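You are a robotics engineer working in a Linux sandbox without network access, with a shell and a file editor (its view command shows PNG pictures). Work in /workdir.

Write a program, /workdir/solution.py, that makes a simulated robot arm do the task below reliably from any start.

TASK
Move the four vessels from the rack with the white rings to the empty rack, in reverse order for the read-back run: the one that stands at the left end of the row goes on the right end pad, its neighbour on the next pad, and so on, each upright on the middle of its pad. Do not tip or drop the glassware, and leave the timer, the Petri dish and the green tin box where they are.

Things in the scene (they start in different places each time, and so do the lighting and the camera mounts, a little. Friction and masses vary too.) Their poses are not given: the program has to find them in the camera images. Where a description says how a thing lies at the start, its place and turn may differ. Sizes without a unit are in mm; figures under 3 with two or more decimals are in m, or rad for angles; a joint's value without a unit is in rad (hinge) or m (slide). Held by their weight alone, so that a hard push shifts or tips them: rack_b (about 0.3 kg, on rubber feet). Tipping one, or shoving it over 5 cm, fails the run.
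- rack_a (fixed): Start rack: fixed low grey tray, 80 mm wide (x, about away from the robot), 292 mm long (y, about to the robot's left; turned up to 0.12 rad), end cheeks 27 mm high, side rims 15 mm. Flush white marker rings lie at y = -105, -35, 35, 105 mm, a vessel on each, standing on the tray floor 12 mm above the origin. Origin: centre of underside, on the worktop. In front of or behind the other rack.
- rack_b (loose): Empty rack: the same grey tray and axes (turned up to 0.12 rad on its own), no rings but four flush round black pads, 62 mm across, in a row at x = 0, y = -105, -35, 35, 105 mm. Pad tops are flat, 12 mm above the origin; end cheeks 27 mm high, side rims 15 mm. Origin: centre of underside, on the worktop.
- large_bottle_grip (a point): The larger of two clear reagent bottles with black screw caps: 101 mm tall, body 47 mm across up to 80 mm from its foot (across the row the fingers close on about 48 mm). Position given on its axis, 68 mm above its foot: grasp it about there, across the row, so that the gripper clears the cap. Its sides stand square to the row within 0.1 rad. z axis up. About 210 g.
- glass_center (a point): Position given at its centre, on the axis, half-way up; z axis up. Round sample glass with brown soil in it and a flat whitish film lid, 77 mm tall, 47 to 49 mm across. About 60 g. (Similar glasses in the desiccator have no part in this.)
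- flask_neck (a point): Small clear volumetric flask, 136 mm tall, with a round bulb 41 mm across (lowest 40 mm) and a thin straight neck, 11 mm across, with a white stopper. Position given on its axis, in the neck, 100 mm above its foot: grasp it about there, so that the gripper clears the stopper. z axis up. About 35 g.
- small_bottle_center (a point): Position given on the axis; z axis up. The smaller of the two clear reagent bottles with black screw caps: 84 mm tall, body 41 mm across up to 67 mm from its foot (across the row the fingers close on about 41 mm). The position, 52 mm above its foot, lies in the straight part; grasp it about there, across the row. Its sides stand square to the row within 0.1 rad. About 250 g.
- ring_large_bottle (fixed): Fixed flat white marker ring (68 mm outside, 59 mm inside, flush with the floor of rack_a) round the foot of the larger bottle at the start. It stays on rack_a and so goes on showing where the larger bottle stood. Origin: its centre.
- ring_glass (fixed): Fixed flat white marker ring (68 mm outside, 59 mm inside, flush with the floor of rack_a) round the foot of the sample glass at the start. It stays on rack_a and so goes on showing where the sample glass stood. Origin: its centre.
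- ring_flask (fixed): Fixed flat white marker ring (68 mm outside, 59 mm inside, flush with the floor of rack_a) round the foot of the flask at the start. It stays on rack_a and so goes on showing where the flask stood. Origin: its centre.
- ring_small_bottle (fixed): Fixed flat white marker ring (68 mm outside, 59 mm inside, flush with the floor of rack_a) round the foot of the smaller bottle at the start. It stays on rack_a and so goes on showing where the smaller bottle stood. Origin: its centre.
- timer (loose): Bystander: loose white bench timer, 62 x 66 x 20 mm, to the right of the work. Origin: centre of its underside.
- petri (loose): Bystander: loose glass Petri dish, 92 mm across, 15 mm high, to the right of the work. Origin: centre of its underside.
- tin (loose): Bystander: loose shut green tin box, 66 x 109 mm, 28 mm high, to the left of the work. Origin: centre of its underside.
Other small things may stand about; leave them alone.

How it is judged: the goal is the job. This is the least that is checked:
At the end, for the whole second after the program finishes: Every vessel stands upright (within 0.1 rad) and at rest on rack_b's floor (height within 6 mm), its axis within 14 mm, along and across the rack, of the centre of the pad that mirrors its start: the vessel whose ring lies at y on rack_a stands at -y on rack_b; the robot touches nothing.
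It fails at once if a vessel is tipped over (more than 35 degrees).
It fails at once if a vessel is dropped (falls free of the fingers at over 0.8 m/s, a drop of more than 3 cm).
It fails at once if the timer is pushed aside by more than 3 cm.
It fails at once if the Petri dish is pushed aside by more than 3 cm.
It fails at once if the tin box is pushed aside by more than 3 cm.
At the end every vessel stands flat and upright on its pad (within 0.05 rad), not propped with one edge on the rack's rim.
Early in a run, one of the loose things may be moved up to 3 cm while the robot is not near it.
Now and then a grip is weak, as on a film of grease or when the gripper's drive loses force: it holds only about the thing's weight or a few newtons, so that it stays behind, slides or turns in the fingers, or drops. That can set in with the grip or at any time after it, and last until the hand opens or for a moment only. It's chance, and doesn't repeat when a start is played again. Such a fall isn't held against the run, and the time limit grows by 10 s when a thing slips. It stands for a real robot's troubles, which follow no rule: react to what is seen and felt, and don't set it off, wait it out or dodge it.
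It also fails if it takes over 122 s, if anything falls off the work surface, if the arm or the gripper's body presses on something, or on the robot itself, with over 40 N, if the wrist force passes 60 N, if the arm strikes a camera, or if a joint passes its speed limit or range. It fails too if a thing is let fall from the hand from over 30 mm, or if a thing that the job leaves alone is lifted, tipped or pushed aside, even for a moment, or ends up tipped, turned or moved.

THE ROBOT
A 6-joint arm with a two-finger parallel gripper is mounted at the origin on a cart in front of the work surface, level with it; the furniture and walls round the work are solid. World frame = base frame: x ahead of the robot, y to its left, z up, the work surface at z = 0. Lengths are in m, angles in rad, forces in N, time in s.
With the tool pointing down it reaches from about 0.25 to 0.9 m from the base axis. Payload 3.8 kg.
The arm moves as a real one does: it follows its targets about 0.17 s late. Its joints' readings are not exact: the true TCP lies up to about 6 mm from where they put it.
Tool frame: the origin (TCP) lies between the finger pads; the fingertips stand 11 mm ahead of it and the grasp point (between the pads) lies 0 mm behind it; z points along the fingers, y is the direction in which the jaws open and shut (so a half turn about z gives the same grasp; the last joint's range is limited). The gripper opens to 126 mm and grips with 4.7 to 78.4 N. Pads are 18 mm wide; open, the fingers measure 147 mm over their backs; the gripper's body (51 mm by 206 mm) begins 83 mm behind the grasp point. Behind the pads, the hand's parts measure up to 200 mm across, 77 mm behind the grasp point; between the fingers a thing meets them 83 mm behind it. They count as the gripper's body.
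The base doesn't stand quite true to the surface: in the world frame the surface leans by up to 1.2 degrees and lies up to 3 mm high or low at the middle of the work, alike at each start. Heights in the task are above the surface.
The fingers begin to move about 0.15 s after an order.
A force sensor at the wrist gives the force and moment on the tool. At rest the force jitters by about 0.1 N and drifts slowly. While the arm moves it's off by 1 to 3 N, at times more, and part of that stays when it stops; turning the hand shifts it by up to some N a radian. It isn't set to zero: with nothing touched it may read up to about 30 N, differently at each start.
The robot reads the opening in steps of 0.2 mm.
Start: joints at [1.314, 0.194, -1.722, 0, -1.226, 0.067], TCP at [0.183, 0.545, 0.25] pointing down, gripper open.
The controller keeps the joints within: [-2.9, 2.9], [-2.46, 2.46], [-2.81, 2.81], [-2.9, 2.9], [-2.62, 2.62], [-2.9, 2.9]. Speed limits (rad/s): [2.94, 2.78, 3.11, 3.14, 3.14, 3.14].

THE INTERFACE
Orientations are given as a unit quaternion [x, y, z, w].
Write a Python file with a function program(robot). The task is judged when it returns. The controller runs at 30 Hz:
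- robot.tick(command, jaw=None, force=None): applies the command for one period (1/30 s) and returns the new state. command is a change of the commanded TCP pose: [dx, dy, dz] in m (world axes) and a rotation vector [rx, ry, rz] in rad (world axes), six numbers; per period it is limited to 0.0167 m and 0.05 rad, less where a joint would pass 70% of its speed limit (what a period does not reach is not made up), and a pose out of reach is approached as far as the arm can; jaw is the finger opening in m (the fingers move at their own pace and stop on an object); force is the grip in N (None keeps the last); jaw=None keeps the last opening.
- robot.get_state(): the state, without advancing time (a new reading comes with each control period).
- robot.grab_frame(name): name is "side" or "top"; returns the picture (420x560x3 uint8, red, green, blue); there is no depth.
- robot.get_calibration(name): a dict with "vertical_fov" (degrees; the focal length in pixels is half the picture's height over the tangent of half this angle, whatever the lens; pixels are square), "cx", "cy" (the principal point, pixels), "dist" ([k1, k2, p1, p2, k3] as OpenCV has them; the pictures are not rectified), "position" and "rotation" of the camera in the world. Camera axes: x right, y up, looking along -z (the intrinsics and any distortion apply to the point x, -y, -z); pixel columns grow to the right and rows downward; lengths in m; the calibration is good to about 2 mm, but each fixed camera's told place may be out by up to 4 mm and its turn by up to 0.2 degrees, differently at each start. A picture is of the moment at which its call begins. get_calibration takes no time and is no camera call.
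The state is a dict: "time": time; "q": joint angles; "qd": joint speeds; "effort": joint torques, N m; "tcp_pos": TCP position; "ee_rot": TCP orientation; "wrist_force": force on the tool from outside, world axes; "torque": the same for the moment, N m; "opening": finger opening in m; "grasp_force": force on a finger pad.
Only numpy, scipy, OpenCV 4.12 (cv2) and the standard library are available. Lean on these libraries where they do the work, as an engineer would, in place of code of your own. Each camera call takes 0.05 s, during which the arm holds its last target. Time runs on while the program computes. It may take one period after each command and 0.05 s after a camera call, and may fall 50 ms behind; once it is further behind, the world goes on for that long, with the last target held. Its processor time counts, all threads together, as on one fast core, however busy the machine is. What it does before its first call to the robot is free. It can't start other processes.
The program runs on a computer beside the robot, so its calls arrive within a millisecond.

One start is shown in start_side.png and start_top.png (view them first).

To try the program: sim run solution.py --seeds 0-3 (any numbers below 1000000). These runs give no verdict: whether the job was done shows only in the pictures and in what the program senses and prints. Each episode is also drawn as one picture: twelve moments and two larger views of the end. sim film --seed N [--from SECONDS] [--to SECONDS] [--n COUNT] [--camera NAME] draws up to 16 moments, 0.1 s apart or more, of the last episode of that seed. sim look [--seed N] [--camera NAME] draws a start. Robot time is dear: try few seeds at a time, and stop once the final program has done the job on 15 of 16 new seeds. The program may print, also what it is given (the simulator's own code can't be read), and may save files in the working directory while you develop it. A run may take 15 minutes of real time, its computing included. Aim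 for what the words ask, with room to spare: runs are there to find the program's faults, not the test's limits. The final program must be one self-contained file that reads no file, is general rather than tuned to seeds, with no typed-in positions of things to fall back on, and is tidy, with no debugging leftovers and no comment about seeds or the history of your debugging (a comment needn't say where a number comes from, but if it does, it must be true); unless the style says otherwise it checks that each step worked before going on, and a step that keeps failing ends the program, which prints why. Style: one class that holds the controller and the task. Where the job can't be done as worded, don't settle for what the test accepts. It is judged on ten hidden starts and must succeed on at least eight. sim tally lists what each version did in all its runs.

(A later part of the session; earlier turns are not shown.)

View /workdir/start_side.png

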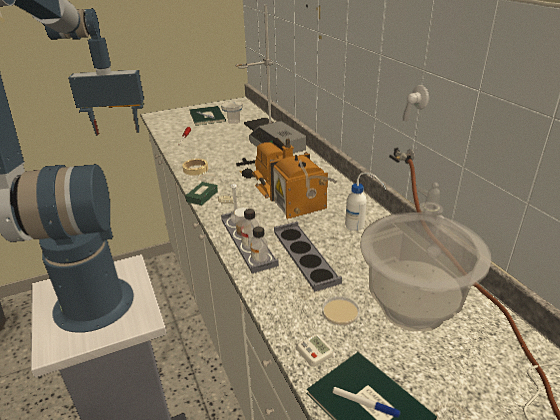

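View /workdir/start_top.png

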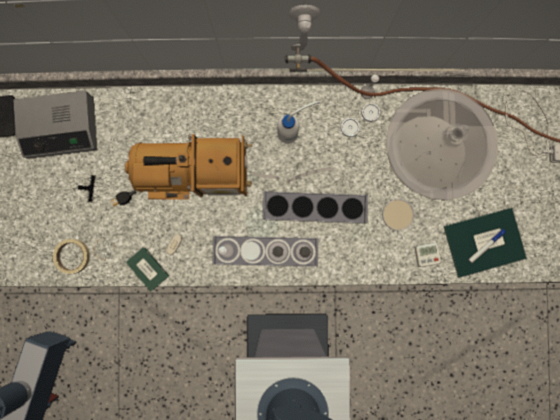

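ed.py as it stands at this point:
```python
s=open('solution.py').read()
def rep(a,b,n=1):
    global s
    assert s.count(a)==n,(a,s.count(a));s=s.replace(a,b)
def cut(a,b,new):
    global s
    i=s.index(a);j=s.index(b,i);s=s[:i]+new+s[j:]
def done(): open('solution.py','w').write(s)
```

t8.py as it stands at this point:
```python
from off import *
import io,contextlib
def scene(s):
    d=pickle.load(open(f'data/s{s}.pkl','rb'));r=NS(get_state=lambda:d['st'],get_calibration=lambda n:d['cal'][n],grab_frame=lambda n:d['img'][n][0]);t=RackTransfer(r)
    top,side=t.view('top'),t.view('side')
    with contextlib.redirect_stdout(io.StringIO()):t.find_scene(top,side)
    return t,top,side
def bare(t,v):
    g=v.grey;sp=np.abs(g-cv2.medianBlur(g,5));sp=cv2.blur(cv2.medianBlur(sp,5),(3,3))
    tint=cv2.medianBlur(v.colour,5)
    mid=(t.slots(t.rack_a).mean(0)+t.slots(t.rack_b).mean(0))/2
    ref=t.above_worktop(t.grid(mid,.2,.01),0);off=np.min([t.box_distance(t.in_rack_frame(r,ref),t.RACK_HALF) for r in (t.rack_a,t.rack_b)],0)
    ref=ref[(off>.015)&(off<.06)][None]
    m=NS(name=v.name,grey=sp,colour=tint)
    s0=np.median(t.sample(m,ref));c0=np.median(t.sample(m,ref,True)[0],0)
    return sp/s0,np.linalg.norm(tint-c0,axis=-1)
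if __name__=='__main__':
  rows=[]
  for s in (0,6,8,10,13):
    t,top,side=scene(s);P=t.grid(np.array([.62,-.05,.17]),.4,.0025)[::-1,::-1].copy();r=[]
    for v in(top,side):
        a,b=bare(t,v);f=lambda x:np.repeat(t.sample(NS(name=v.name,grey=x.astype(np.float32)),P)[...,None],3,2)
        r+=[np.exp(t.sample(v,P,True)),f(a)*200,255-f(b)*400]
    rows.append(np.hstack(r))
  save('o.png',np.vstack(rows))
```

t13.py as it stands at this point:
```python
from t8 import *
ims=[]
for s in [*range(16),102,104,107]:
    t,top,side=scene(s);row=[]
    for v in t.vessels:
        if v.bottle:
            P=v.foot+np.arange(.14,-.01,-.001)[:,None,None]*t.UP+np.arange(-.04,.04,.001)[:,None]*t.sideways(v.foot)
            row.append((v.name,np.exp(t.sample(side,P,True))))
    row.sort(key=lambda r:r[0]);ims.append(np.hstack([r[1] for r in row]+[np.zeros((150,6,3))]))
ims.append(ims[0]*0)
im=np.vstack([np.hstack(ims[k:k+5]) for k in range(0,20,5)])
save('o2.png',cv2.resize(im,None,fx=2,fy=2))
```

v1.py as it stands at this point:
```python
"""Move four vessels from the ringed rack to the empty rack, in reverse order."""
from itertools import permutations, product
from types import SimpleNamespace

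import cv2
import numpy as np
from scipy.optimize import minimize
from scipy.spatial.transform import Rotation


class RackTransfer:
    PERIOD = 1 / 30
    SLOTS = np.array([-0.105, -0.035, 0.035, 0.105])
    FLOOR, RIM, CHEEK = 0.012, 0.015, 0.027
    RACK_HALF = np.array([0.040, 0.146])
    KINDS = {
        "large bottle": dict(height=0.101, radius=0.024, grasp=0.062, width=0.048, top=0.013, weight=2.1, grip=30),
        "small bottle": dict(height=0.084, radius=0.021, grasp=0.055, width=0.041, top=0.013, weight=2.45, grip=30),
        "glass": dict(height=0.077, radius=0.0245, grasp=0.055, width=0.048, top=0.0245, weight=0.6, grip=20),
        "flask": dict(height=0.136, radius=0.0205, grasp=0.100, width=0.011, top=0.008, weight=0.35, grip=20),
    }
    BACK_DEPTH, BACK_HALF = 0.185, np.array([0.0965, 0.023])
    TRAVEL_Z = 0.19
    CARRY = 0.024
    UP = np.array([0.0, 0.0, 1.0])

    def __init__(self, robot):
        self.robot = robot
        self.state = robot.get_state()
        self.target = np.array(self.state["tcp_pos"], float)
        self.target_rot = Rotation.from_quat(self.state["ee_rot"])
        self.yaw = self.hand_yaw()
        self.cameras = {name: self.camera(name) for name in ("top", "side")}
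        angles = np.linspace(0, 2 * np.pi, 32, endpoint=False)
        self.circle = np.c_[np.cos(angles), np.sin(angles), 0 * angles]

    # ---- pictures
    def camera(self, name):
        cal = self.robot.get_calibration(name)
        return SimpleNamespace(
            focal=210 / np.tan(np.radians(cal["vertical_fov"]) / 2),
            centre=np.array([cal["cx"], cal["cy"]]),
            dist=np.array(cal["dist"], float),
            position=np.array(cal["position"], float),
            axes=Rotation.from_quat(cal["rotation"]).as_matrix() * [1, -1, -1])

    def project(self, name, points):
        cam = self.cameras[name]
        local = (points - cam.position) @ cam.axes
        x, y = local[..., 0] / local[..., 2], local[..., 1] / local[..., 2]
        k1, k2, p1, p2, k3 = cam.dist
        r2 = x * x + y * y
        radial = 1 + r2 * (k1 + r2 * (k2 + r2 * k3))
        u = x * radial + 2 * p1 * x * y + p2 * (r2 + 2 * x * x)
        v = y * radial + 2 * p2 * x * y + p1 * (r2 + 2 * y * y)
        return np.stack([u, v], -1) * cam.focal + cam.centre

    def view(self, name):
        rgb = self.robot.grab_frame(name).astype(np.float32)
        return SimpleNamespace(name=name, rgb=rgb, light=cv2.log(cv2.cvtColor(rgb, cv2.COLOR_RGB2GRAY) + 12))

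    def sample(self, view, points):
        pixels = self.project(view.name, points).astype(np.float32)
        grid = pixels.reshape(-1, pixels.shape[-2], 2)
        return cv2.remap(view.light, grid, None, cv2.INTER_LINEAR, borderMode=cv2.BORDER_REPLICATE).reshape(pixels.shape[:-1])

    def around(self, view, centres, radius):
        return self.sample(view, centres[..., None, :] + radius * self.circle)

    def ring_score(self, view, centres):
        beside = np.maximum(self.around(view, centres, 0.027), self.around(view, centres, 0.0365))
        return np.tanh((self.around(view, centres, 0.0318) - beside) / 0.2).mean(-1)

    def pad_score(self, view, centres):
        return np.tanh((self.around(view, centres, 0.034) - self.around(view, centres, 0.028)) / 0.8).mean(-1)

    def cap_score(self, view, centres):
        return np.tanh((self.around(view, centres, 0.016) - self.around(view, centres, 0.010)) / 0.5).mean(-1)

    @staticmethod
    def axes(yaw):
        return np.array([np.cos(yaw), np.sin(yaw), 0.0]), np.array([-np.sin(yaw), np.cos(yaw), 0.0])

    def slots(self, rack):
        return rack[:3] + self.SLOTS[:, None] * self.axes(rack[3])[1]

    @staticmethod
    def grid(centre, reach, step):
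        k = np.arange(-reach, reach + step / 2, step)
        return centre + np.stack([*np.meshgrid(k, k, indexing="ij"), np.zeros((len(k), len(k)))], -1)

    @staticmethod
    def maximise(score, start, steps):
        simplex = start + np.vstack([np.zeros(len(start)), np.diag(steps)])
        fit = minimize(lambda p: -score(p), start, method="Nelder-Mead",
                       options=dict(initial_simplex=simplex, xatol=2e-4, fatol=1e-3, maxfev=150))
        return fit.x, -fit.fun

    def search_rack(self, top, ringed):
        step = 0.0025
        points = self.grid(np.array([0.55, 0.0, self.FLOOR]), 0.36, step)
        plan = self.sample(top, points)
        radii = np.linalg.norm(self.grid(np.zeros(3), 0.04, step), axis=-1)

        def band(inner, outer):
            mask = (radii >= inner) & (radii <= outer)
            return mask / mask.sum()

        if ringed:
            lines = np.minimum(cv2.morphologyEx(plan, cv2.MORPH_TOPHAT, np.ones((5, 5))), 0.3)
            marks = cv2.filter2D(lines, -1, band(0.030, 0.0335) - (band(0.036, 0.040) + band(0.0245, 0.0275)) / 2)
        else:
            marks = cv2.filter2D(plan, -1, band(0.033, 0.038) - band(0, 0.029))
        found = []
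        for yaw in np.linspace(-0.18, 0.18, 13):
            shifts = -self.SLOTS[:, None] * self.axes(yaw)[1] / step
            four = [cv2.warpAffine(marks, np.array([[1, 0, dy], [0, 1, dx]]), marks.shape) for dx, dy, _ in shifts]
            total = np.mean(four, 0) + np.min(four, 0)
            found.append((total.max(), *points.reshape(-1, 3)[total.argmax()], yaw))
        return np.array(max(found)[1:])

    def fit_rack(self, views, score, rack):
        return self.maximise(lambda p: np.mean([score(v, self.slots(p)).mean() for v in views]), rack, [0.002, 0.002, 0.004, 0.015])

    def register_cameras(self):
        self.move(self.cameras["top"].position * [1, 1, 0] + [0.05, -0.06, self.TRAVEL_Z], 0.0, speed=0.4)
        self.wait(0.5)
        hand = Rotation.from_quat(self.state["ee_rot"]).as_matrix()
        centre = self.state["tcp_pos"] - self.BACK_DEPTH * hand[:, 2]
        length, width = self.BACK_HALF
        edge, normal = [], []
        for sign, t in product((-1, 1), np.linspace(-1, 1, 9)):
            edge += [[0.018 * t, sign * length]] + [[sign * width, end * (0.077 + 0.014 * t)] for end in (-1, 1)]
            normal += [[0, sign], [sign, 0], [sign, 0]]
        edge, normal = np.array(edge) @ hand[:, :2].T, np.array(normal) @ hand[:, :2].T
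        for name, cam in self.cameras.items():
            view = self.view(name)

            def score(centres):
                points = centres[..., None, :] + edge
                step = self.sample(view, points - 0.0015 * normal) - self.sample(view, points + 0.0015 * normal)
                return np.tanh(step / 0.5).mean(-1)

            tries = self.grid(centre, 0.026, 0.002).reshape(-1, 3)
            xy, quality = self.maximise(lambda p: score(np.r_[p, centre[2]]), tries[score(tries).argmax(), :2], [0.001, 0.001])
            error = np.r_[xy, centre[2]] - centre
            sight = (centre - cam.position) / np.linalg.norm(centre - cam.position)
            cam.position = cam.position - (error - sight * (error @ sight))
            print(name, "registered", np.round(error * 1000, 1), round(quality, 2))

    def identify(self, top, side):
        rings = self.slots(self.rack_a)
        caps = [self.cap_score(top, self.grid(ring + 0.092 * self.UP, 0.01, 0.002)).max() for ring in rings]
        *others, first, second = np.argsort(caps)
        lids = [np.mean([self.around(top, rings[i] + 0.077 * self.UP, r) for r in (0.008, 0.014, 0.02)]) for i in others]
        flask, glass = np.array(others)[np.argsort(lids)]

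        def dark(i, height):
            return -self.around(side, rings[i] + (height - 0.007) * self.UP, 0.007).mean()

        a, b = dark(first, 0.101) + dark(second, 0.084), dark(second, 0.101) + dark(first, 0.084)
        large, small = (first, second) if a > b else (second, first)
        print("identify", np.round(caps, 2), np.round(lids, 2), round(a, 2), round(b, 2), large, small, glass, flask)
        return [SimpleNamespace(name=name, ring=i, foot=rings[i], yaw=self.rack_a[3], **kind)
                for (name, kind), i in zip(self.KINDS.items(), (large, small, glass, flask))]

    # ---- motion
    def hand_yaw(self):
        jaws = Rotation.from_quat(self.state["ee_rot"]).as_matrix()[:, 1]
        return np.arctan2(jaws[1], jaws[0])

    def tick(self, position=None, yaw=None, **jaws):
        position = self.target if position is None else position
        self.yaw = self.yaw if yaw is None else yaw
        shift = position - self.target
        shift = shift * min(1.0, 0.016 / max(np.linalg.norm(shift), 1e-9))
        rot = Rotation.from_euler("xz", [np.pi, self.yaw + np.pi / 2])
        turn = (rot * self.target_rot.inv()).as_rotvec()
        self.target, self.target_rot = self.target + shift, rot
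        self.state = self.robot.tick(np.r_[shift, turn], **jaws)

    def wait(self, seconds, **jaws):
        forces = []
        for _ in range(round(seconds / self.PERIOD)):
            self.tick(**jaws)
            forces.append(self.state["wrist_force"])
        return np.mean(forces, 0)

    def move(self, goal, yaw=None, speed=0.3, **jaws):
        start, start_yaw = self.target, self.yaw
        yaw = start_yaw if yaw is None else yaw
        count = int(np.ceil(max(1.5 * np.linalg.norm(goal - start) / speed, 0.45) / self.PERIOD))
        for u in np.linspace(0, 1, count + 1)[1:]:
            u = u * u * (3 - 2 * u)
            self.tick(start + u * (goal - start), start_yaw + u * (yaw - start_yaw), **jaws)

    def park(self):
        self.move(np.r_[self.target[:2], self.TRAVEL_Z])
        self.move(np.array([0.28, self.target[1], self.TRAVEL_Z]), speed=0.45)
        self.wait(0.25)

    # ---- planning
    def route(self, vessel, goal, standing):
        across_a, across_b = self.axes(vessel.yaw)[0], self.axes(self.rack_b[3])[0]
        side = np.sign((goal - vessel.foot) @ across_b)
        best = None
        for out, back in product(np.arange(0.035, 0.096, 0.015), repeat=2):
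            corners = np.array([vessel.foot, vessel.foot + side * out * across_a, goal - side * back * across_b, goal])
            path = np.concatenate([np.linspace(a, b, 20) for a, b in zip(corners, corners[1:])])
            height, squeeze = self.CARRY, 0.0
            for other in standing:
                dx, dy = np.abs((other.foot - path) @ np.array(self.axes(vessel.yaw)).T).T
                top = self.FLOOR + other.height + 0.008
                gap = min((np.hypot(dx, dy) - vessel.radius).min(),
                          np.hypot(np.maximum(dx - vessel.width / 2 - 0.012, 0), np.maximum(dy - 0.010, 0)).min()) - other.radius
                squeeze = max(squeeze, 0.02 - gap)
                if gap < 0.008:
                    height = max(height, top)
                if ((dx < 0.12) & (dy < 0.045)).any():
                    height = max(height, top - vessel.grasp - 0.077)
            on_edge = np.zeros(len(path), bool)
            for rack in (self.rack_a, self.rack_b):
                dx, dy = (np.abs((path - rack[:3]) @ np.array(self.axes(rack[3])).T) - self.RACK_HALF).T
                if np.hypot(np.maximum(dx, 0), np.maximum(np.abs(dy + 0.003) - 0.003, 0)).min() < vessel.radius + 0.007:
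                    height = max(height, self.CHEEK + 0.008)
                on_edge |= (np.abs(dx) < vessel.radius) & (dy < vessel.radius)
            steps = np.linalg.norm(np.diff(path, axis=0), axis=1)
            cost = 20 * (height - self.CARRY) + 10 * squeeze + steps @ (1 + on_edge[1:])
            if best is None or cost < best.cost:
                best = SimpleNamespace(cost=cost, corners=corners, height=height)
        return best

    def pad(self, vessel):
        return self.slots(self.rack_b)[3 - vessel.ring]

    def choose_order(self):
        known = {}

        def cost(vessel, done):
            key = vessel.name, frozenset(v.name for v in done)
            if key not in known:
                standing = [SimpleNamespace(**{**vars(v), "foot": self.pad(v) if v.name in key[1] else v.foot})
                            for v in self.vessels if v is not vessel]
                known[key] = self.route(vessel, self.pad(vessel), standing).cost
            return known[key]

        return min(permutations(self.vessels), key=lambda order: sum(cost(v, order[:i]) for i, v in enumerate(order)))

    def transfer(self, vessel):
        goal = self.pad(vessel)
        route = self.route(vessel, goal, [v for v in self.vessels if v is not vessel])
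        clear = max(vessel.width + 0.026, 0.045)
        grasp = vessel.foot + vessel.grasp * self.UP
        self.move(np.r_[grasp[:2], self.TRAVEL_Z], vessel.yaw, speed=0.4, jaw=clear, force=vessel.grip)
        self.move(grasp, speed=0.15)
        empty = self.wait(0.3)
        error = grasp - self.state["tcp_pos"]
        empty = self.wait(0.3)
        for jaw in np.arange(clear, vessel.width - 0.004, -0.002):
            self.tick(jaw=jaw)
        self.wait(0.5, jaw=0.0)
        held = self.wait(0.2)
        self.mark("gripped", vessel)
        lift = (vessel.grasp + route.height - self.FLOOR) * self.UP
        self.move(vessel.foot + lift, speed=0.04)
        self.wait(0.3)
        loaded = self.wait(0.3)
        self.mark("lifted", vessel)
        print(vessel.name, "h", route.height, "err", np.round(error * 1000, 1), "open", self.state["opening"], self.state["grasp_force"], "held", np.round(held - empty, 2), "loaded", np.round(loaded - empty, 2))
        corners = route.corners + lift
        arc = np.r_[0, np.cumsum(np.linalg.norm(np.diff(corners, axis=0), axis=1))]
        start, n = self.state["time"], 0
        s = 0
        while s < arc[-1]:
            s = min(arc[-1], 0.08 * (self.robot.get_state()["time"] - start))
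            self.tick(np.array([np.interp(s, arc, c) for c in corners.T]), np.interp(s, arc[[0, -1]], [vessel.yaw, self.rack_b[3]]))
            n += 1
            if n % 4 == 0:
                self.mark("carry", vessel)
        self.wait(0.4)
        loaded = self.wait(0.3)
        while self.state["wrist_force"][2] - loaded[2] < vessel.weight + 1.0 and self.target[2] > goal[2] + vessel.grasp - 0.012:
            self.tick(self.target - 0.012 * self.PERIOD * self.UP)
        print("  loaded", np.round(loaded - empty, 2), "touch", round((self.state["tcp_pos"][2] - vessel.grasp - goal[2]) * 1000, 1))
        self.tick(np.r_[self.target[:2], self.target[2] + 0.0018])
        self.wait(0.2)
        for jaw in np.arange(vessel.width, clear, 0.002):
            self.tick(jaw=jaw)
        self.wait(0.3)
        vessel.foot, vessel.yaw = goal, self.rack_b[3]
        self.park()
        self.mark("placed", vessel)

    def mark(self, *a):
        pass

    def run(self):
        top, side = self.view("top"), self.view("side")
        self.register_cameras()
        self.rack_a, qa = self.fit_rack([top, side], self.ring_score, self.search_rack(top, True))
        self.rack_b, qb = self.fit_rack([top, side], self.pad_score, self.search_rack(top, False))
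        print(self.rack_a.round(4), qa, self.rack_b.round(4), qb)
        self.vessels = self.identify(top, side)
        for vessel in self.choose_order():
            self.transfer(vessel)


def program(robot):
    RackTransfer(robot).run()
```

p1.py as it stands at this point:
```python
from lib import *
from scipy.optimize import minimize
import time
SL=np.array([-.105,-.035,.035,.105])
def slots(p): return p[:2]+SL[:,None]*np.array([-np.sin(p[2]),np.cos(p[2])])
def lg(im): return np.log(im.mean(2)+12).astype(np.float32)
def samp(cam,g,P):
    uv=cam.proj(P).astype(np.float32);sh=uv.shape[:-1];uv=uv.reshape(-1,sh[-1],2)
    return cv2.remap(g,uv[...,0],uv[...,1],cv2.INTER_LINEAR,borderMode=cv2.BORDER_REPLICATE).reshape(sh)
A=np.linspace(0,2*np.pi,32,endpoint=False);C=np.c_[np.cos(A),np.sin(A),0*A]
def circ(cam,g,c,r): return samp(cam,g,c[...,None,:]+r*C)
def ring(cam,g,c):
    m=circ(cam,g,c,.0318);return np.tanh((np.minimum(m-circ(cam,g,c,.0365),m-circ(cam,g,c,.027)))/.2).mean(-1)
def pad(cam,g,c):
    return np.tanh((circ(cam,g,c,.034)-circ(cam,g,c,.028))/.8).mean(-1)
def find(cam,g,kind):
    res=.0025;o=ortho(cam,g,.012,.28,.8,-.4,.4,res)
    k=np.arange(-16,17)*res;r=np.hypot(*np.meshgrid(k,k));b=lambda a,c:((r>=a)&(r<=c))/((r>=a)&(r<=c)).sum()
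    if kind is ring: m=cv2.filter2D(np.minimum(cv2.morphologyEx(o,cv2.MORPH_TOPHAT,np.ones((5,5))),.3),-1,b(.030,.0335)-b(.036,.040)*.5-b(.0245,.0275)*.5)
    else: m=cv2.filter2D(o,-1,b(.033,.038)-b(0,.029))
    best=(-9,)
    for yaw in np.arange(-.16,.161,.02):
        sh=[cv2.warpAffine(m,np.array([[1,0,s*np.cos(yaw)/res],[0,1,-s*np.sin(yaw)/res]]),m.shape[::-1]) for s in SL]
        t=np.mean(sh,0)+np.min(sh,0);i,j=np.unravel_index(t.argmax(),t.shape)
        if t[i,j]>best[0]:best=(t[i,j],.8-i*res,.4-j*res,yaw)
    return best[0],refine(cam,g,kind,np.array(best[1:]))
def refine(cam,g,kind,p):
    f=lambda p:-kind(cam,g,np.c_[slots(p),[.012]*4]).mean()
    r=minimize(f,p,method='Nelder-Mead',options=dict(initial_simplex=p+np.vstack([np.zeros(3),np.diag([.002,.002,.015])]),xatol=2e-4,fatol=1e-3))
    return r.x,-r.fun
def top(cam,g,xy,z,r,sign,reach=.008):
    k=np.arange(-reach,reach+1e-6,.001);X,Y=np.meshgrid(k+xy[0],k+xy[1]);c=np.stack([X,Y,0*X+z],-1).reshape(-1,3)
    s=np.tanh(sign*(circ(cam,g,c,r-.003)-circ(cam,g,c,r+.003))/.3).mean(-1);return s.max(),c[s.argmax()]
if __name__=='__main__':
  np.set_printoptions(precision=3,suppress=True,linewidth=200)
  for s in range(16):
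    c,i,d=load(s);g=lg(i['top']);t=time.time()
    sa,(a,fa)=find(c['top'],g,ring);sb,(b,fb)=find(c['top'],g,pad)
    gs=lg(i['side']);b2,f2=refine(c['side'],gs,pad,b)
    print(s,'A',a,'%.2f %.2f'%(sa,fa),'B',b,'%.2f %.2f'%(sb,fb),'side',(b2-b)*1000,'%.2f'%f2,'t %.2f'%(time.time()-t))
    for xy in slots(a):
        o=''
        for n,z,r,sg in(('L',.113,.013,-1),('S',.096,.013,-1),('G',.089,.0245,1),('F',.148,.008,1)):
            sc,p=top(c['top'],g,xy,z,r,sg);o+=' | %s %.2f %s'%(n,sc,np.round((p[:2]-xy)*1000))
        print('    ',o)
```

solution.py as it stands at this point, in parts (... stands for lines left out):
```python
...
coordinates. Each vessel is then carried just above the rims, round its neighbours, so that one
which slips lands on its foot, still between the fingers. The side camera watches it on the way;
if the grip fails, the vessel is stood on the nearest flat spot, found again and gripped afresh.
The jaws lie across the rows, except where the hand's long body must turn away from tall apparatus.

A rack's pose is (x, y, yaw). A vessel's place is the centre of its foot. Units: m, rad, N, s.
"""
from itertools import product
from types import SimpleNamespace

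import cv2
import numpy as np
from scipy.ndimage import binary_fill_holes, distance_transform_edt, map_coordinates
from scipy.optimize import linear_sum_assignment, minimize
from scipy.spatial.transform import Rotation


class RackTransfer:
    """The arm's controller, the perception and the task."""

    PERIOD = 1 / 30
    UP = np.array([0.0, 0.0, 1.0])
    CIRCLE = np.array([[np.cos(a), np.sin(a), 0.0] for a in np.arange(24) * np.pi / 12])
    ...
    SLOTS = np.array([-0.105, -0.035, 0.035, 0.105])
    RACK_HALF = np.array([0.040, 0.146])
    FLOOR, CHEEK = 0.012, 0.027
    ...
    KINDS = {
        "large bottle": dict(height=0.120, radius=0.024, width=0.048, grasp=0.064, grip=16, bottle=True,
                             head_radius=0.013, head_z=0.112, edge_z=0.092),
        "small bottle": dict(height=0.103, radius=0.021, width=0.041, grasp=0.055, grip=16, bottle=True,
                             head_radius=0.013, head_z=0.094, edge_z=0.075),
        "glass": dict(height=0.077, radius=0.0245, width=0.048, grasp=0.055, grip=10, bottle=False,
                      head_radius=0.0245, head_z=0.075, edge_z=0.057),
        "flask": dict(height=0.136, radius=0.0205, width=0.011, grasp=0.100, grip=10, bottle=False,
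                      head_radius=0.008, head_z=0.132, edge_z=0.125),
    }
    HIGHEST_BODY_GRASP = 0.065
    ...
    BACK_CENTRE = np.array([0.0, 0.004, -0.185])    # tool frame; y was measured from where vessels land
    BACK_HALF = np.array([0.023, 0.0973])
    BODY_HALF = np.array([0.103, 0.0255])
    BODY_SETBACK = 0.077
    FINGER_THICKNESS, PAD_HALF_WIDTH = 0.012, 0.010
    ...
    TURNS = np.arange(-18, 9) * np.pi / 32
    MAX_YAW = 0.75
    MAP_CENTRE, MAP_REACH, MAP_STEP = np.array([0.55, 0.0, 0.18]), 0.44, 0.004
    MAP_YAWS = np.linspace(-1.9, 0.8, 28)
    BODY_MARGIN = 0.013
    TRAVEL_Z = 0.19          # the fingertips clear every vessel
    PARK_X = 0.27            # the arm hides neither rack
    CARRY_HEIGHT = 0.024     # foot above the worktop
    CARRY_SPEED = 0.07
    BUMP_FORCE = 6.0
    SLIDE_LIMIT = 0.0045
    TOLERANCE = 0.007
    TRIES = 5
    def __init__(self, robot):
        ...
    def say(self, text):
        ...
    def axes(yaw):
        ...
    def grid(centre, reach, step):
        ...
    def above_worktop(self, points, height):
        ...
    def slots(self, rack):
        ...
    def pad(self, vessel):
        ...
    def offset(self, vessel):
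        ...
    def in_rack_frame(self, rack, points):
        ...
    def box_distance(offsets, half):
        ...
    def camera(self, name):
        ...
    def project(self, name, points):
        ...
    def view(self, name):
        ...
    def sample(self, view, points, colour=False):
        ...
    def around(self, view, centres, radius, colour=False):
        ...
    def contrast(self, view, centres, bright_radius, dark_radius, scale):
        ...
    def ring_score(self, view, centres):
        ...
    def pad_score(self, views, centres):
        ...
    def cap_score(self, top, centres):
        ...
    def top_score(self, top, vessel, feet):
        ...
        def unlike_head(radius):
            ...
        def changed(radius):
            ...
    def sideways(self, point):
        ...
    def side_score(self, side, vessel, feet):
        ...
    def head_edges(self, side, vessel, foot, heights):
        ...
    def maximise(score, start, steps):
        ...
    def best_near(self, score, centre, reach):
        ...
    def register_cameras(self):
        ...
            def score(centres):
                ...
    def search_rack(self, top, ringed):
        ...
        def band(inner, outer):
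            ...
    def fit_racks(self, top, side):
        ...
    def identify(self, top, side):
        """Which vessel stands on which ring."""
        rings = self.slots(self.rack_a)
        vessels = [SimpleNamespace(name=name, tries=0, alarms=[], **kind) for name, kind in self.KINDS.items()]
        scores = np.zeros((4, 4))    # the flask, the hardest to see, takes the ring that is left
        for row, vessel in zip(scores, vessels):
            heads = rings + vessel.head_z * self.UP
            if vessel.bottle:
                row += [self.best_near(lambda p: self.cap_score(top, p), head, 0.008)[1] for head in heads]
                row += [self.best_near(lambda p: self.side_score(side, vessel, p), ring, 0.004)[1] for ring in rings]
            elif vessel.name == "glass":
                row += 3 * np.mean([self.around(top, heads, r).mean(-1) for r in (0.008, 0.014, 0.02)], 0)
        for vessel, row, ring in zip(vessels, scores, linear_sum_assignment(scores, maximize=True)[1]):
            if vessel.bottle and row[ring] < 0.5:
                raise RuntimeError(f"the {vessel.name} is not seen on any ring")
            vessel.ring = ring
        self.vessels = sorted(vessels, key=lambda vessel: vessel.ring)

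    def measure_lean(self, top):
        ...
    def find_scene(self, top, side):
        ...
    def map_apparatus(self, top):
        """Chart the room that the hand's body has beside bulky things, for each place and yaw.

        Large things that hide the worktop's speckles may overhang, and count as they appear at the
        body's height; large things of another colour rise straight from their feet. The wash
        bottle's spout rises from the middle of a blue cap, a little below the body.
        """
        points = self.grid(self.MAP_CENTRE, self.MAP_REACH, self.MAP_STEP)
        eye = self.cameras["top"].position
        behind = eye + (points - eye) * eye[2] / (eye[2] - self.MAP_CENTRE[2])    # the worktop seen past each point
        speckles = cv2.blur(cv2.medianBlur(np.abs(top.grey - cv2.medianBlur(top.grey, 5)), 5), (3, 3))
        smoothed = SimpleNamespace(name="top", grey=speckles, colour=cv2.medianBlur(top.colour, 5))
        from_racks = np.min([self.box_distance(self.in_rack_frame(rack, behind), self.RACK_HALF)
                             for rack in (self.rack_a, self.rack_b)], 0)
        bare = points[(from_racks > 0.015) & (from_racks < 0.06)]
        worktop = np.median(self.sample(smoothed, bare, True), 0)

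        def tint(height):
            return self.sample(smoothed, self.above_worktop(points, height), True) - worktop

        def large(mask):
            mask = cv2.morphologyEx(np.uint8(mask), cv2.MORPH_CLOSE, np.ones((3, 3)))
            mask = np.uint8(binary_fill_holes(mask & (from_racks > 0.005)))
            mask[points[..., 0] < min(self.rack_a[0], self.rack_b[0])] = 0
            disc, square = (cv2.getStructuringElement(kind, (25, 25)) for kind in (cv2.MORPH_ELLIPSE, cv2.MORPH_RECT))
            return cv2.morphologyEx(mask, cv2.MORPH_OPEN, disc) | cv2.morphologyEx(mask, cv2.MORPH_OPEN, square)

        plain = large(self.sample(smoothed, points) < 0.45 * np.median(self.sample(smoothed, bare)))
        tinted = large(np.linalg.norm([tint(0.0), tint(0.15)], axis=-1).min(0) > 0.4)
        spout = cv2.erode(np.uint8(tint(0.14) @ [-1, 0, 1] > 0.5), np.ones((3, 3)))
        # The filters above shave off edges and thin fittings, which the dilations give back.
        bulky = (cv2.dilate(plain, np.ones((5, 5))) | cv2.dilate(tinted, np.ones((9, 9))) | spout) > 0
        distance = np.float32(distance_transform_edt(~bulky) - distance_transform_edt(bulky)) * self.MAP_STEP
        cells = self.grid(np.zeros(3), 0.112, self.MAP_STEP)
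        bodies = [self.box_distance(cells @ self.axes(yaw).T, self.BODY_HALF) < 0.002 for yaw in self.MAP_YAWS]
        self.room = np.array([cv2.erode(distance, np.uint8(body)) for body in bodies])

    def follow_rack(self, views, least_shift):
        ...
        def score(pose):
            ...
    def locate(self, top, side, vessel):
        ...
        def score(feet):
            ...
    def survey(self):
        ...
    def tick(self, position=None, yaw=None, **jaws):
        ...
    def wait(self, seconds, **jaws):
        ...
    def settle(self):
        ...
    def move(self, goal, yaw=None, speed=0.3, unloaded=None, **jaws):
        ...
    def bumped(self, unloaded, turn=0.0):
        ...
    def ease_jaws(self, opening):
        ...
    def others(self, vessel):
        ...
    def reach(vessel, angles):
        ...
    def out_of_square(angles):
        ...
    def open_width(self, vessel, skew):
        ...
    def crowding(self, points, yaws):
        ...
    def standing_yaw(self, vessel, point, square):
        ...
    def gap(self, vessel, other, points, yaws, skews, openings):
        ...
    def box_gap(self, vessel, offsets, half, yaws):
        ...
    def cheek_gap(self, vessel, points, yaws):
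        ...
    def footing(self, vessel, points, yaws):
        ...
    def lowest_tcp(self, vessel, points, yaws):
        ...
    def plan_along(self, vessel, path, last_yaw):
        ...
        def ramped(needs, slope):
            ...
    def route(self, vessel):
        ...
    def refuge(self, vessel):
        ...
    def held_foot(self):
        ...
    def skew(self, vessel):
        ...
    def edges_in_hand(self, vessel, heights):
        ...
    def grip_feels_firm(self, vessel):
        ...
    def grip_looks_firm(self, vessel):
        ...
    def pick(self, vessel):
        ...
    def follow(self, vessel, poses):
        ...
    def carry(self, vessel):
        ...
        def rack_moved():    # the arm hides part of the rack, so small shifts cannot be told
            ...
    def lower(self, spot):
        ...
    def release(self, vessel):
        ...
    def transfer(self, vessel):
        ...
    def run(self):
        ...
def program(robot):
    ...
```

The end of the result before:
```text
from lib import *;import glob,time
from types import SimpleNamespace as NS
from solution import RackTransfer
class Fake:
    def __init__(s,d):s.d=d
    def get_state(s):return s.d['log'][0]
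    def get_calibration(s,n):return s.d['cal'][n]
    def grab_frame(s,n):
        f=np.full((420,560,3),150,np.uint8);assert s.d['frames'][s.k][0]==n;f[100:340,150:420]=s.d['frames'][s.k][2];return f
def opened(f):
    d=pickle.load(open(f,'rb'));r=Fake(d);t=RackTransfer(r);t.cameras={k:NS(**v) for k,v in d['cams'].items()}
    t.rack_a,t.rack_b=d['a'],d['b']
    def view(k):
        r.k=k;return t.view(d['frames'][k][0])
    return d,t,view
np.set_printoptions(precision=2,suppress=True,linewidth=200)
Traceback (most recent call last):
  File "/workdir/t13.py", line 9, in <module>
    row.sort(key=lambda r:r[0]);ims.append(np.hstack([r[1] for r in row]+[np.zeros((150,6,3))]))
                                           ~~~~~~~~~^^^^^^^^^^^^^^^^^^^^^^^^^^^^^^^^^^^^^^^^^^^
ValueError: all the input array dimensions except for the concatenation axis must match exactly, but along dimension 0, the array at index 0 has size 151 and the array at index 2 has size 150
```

```bash
cd /workdir && sed -i 's/np.zeros((150,6,3))/np.zeros((151,6,3))/' t13.py && python3 t13.py
```

View /workdir/o2.png

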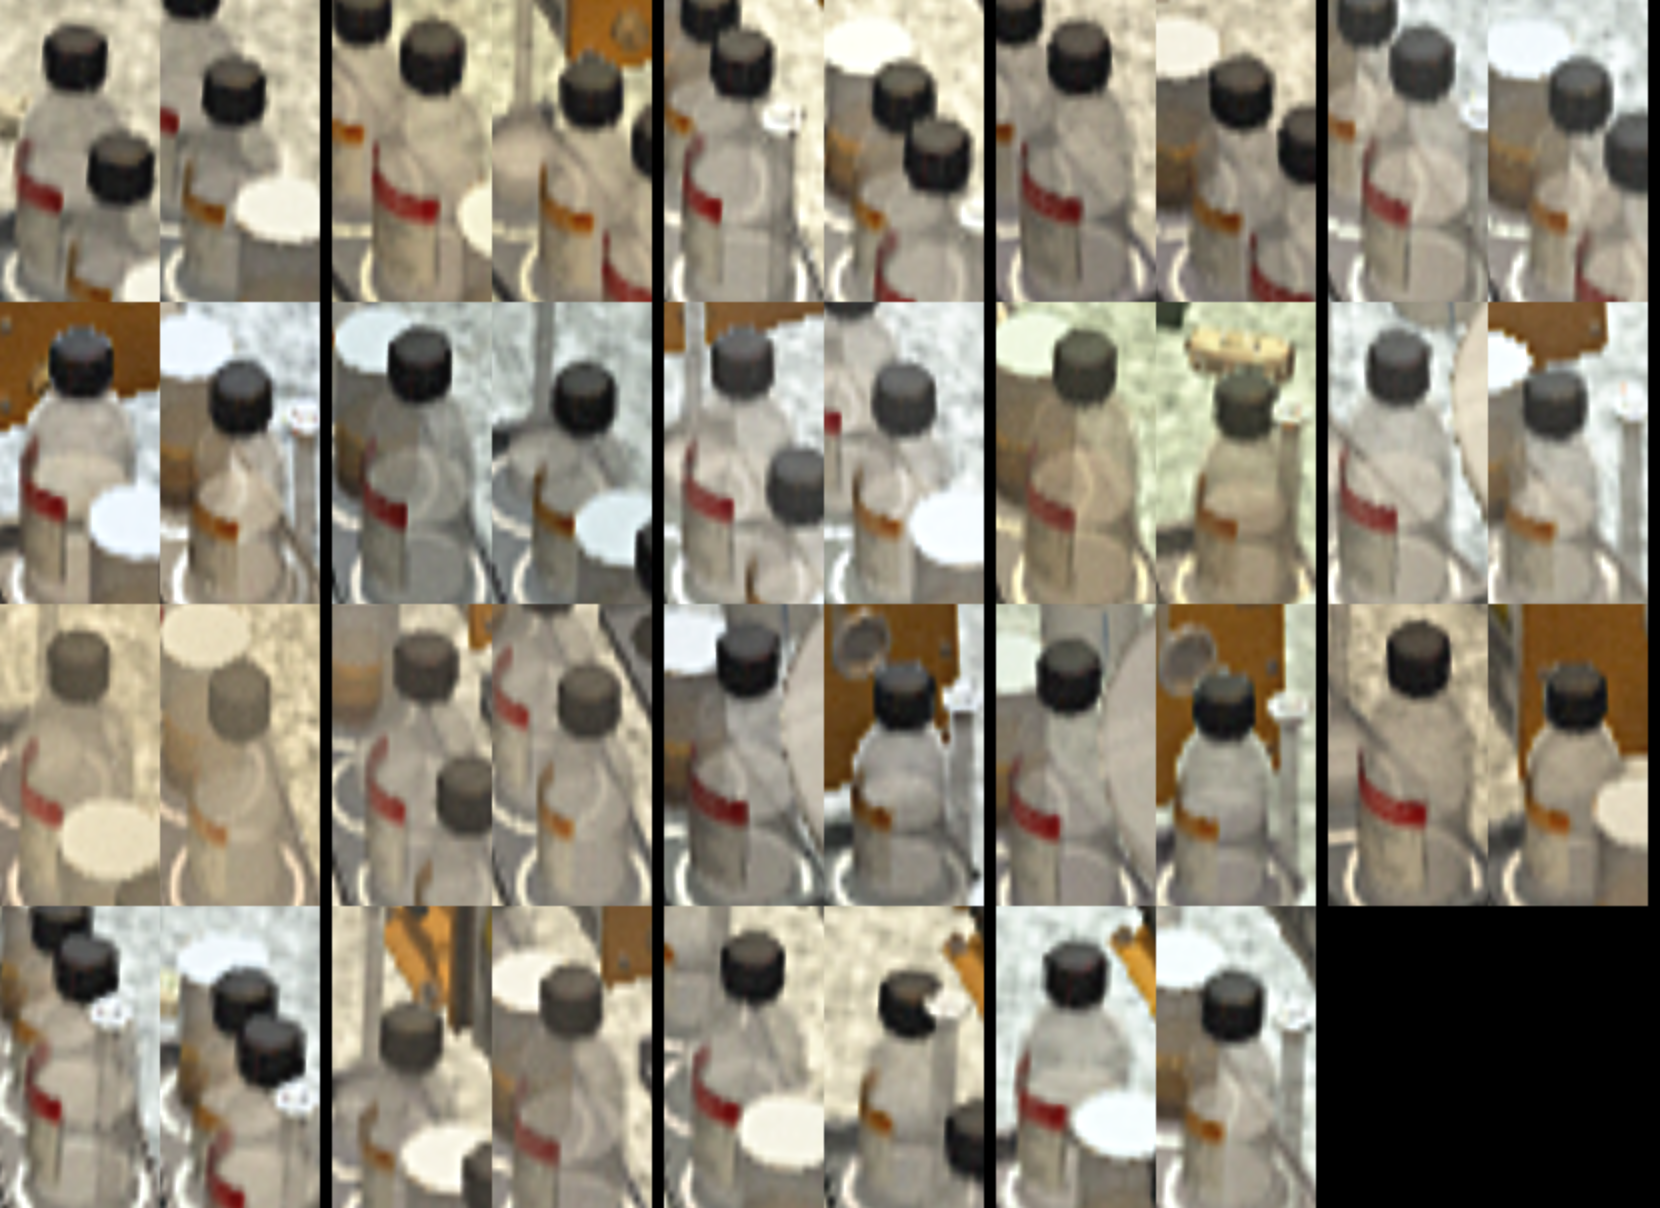

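```bash
cd /workdir && cp solution.py before.py && cat > e.py <<'E'
from ed import *
cut("        scores = np.zeros((4, 4))    # the flask","        self.vessels = sorted(",'''        lifts = np.linspace(-0.012, 0.012, 13)[:, None] * self.UP    # the side view's error, alike for both bottles
        scores = np.zeros((4, 4, len(lifts)))    # the flask, the hardest to see, takes the ring that is left
        for row, vessel in zip(scores, vessels):
            for score, ring in zip(row, rings):
                head = ring + vessel.head_z * self.UP
                if vessel.bottle:
                    score += self.best_near(lambda p: self.cap_score(top, p), head, 0.008)[1]
                    score += self.side_score(side, vessel, ring + lifts)
                elif vessel.name == "glass":
                    score += 3 * np.mean([self.around(top, head, radius) for radius in (0.008, 0.014, 0.02)])
        order = max(permutations(range(4)), key=lambda order: scores[range(4), order].sum(0).max())
        for vessel, row, ring in zip(vessels, scores, order):
            if vessel.bottle and row[ring].max() < 0.5:
                raise RuntimeError(f"the {vessel.name} is not seen on any ring")
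            vessel.ring = ring
''')
rep("from itertools import product","from itertools import permutations, product")
rep("import linear_sum_assignment, minimize","import minimize")
rep("cv2.dilate(tinted, np.ones((9, 9)))","cv2.dilate(tinted, np.ones((11, 11)))")
done()
E
python3 e.py && python3 t9.py; cat > t14.py <<'E'
import solution,itertools,numpy as np
from t8 import *
import builtins
def mx(*a,**k):
    if 'key' in k:
        L=list(a[0])
        if len(L)==24:
            v=sorted(k['key'](x) for x in L);print('margin %.2f'%(v[-1]-v[-2]),file=sys.stderr,end=' ')
        return builtins.max(L,**k)
    return builtins.max(*a,**k)
import sys
solution.max=mx
for s in [*range(16),102,104,107]:
    t,top,side=scene(s);print(s,[v.name[0] for v in t.vessels],file=sys.stderr)
E
python3 t14.py
```

```text
  0  | f -0.00> 0.00 sk 0.00 h 24 g25 r28 | g -0.00> 0.00 sk 0.00 h 24 g25 r42 | s -0.00> 0.00 sk 0.00 h 24 g21 r15 | l -0.00> 0.00 sk 0.00 h 24 g 7 r14 0.25 0.26
  1  | g -0.10>-0.00 sk 0.00 h 36 g19 r35 | l  0.00>-0.00 sk 0.00 h 36 g21 r39 | s  0.00>-0.00 sk 0.00 h 36 g17 r26 | f -0.10>-0.00 sk 0.00 h 24 g28 r26 0.22 0.18
  2  | f  0.10> 0.10 sk 0.00 h 24 g20 r60 | l  0.00>-0.00 sk 0.00 h 24 g18 r81 | s  0.00>-0.00 sk 0.00 h 24 g19 r78 | g  0.00> 0.10 sk 0.00 h 36 g22 r13 0.21 0.22
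  3  | l -0.00>-0.00 sk 0.00 h 24 g15 r32 | s -0.00>-0.00 sk 0.00 h 24 g21 r99 | g -0.00> 0.10 sk 0.00 h 24 g22 r96 | f -0.00> 0.10 sk 0.00 h 24 g24 r42 0.21 0.22
  4  | f -0.10> 0.10 sk 0.00 h 24 g22 r39 | l  0.00>-0.00 sk 0.00 h 24 g20 r87 | s  0.00>-0.00 sk 0.00 h 24 g18 r76 | g -0.10> 0.10 sk 0.00 h 24 g10 r18 0.21 0.23
  5  | f  0.29> 0.10 sk 0.00 h 24 g28 r19 | s -0.00> 0.00 sk 0.00 h 24 g19 r24 | g  0.10> 0.10 sk 0.00 h 24 g18 r94 | l -0.00> 0.00 sk 0.00 h 24 g21 r79 0.21 0.16
  6  | l -0.00> 0.10 sk 0.10 h 24 g21 r18 | g -0.00>-0.29 sk-0.00 h 24 g19 r25 | s -0.00> 0.00 sk 0.00 h 24 g23 r66 | f -0.00> 0.00 sk 0.00 h 24 g27 r29 0.15 0.14
  7  | g  0.10>-0.10 sk-0.00 h 36 g21 r18 | s -0.00> 0.00 sk 0.00 h 36 g21 r30 | l -0.00> 0.00 sk 0.00 h 24 g 8 r65 | f  0.10>-0.10 sk-0.00 h 24 g22 r74 0.15 0.11
  8  | l -0.00> 0.00 sk 0.00 h 24 g15 r97 | g -0.10> 0.00 sk 0.00 h 24 g19 r99 | f -0.10> 0.00 sk 0.00 h 36 g25 r61 | s -0.00> 0.29 sk 0.29 h 36 g23 r24 0.15 0.14
  9  | l -0.00>-0.00 sk 0.00 h 36 g18 r22 | f -0.10>-0.10 sk-0.00 h 24 g20 r98 | s -0.00>-0.00 sk 0.00 h 24 g24 r51 | g -0.10>-0.10 sk-0.00 h 24 g16 r52 0.14 0.11
 10  | s  0.00>-0.00 sk 0.00 h 24 g24 r22 | g  0.10>-0.20 sk-0.00 h 24 g19 r20 | l  0.00>-0.00 sk 0.00 h 24 g22 r62 | f  0.10>-0.10 sk-0.00 h 24 g23 r51 0.14 0.20
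 11  | s  0.00>-0.00 sk 0.00 h 24 g17 r56 | l  0.00>-0.00 sk 0.00 h 24 g21 r82 | f  0.10> 0.10 sk 0.00 h 24 g20 r57 | g -0.29> 0.29 sk 0.00 h 36 g25 r18 0.23 0.22
 12  | l  0.00>-1.57 sk 0.00 h 36 g19 r17 | g  0.10>-0.29 sk-0.00 h 24 g17 r15 | f  0.00> 0.10 sk 0.00 h 24 g25 r21 | s  0.20> 0.20 sk 0.00 h 24 g26 r20 0.15 0.12
 13  | l  0.00>-1.57 sk 0.00 h 24 g20 r 9 | g  0.10>-0.49 sk-0.00 h 24 g13 r 9 | f -0.10> 0.10 sk 0.00 h 24 g21 r21 | s  0.20> 0.20 sk 0.00 h 24 g26 r22 0.15 0.17
 14  | l  0.00> 0.00 sk 0.00 h 24 g22 r 9 | f -0.10>-0.10 sk-0.00 h 24 g22 r62 | g -0.10>-0.10 sk-0.00 h 24 g22 r79 | s  0.00> 0.00 sk 0.00 h 24 g20 r25 0.21 0.21
 15  | f  0.10> 0.10 sk 0.00 h 24 g19 r21 | l -0.00>-0.20 sk-0.20 h 24 g24 r12 | s -0.00>-0.00 sk 0.00 h 24 g19 r13 | g  0.69>-0.00 sk 0.00 h 24 g23 r 7 0.22 0.26
102  | l  0.00> 0.00 sk 0.00 h 24 g16 r40 | g  0.10> 0.00 sk 0.00 h 24 g19 r44 | s -1.57> 0.00 sk 0.00 h 36 g17 r35 | f -1.18> 0.00 sk 0.00 h 36 g28 r13 0.21 0.24
104  | g  0.10> 0.20 sk 0.00 h 24 g17 r21 | l -0.00>-0.10 sk-0.10 h 24 g21 r25 | f -0.29>-0.00 sk 0.00 h 24 g23 r22 | s -1.57>-0.00 sk 0.00 h 24 g24 r37 0.21 0.25
107  | f -0.10> 0.29 sk 0.00 h 24 g21 r27 | s  0.00> 0.00 sk 0.00 h 24 g24 r29 | g -0.29>-0.10 sk-0.00 h 24 g17 r16 | l -1.57> 0.00 sk 0.00 h 24 g16 r 7 0.25 0.28
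margin 0.96 0 ['f', 'g', 's', 'l']
margin 0.88 1 ['g', 'l', 's', 'f']
margin 0.64 2 ['f', 'l', 's', 'g']
margin 0.65 3 ['l', 's', 'g', 'f']
margin 0.45 4 ['f', 'l', 's', 'g']
margin 0.36 5 ['f', 's', 'g', 'l']
margin 0.50 6 ['l', 'g', 's', 'f']
margin 0.41 7 ['g', 's', 'l', 'f']
margin 0.49 8 ['l', 'g', 'f', 's']
margin 0.26 9 ['l', 'f', 's', 'g']
margin 0.74 10 ['s', 'g', 'l', 'f']
margin 0.89 11 ['s', 'l', 'f', 'g']
margin 0.46 12 ['l', 'g', 'f', 's']
margin 0.41 13 ['l', 'g', 'f', 's']
margin 0.78 14 ['l', 'f', 'g', 's']
margin 0.32 15 ['f', 'l', 's', 'g']
margin 0.67 102 ['l', 'g', 's', 'f']
margin 0.76 104 ['g', 'l', 'f', 's']
margin 0.58 107 ['f', 's', 'g', 'l']
```

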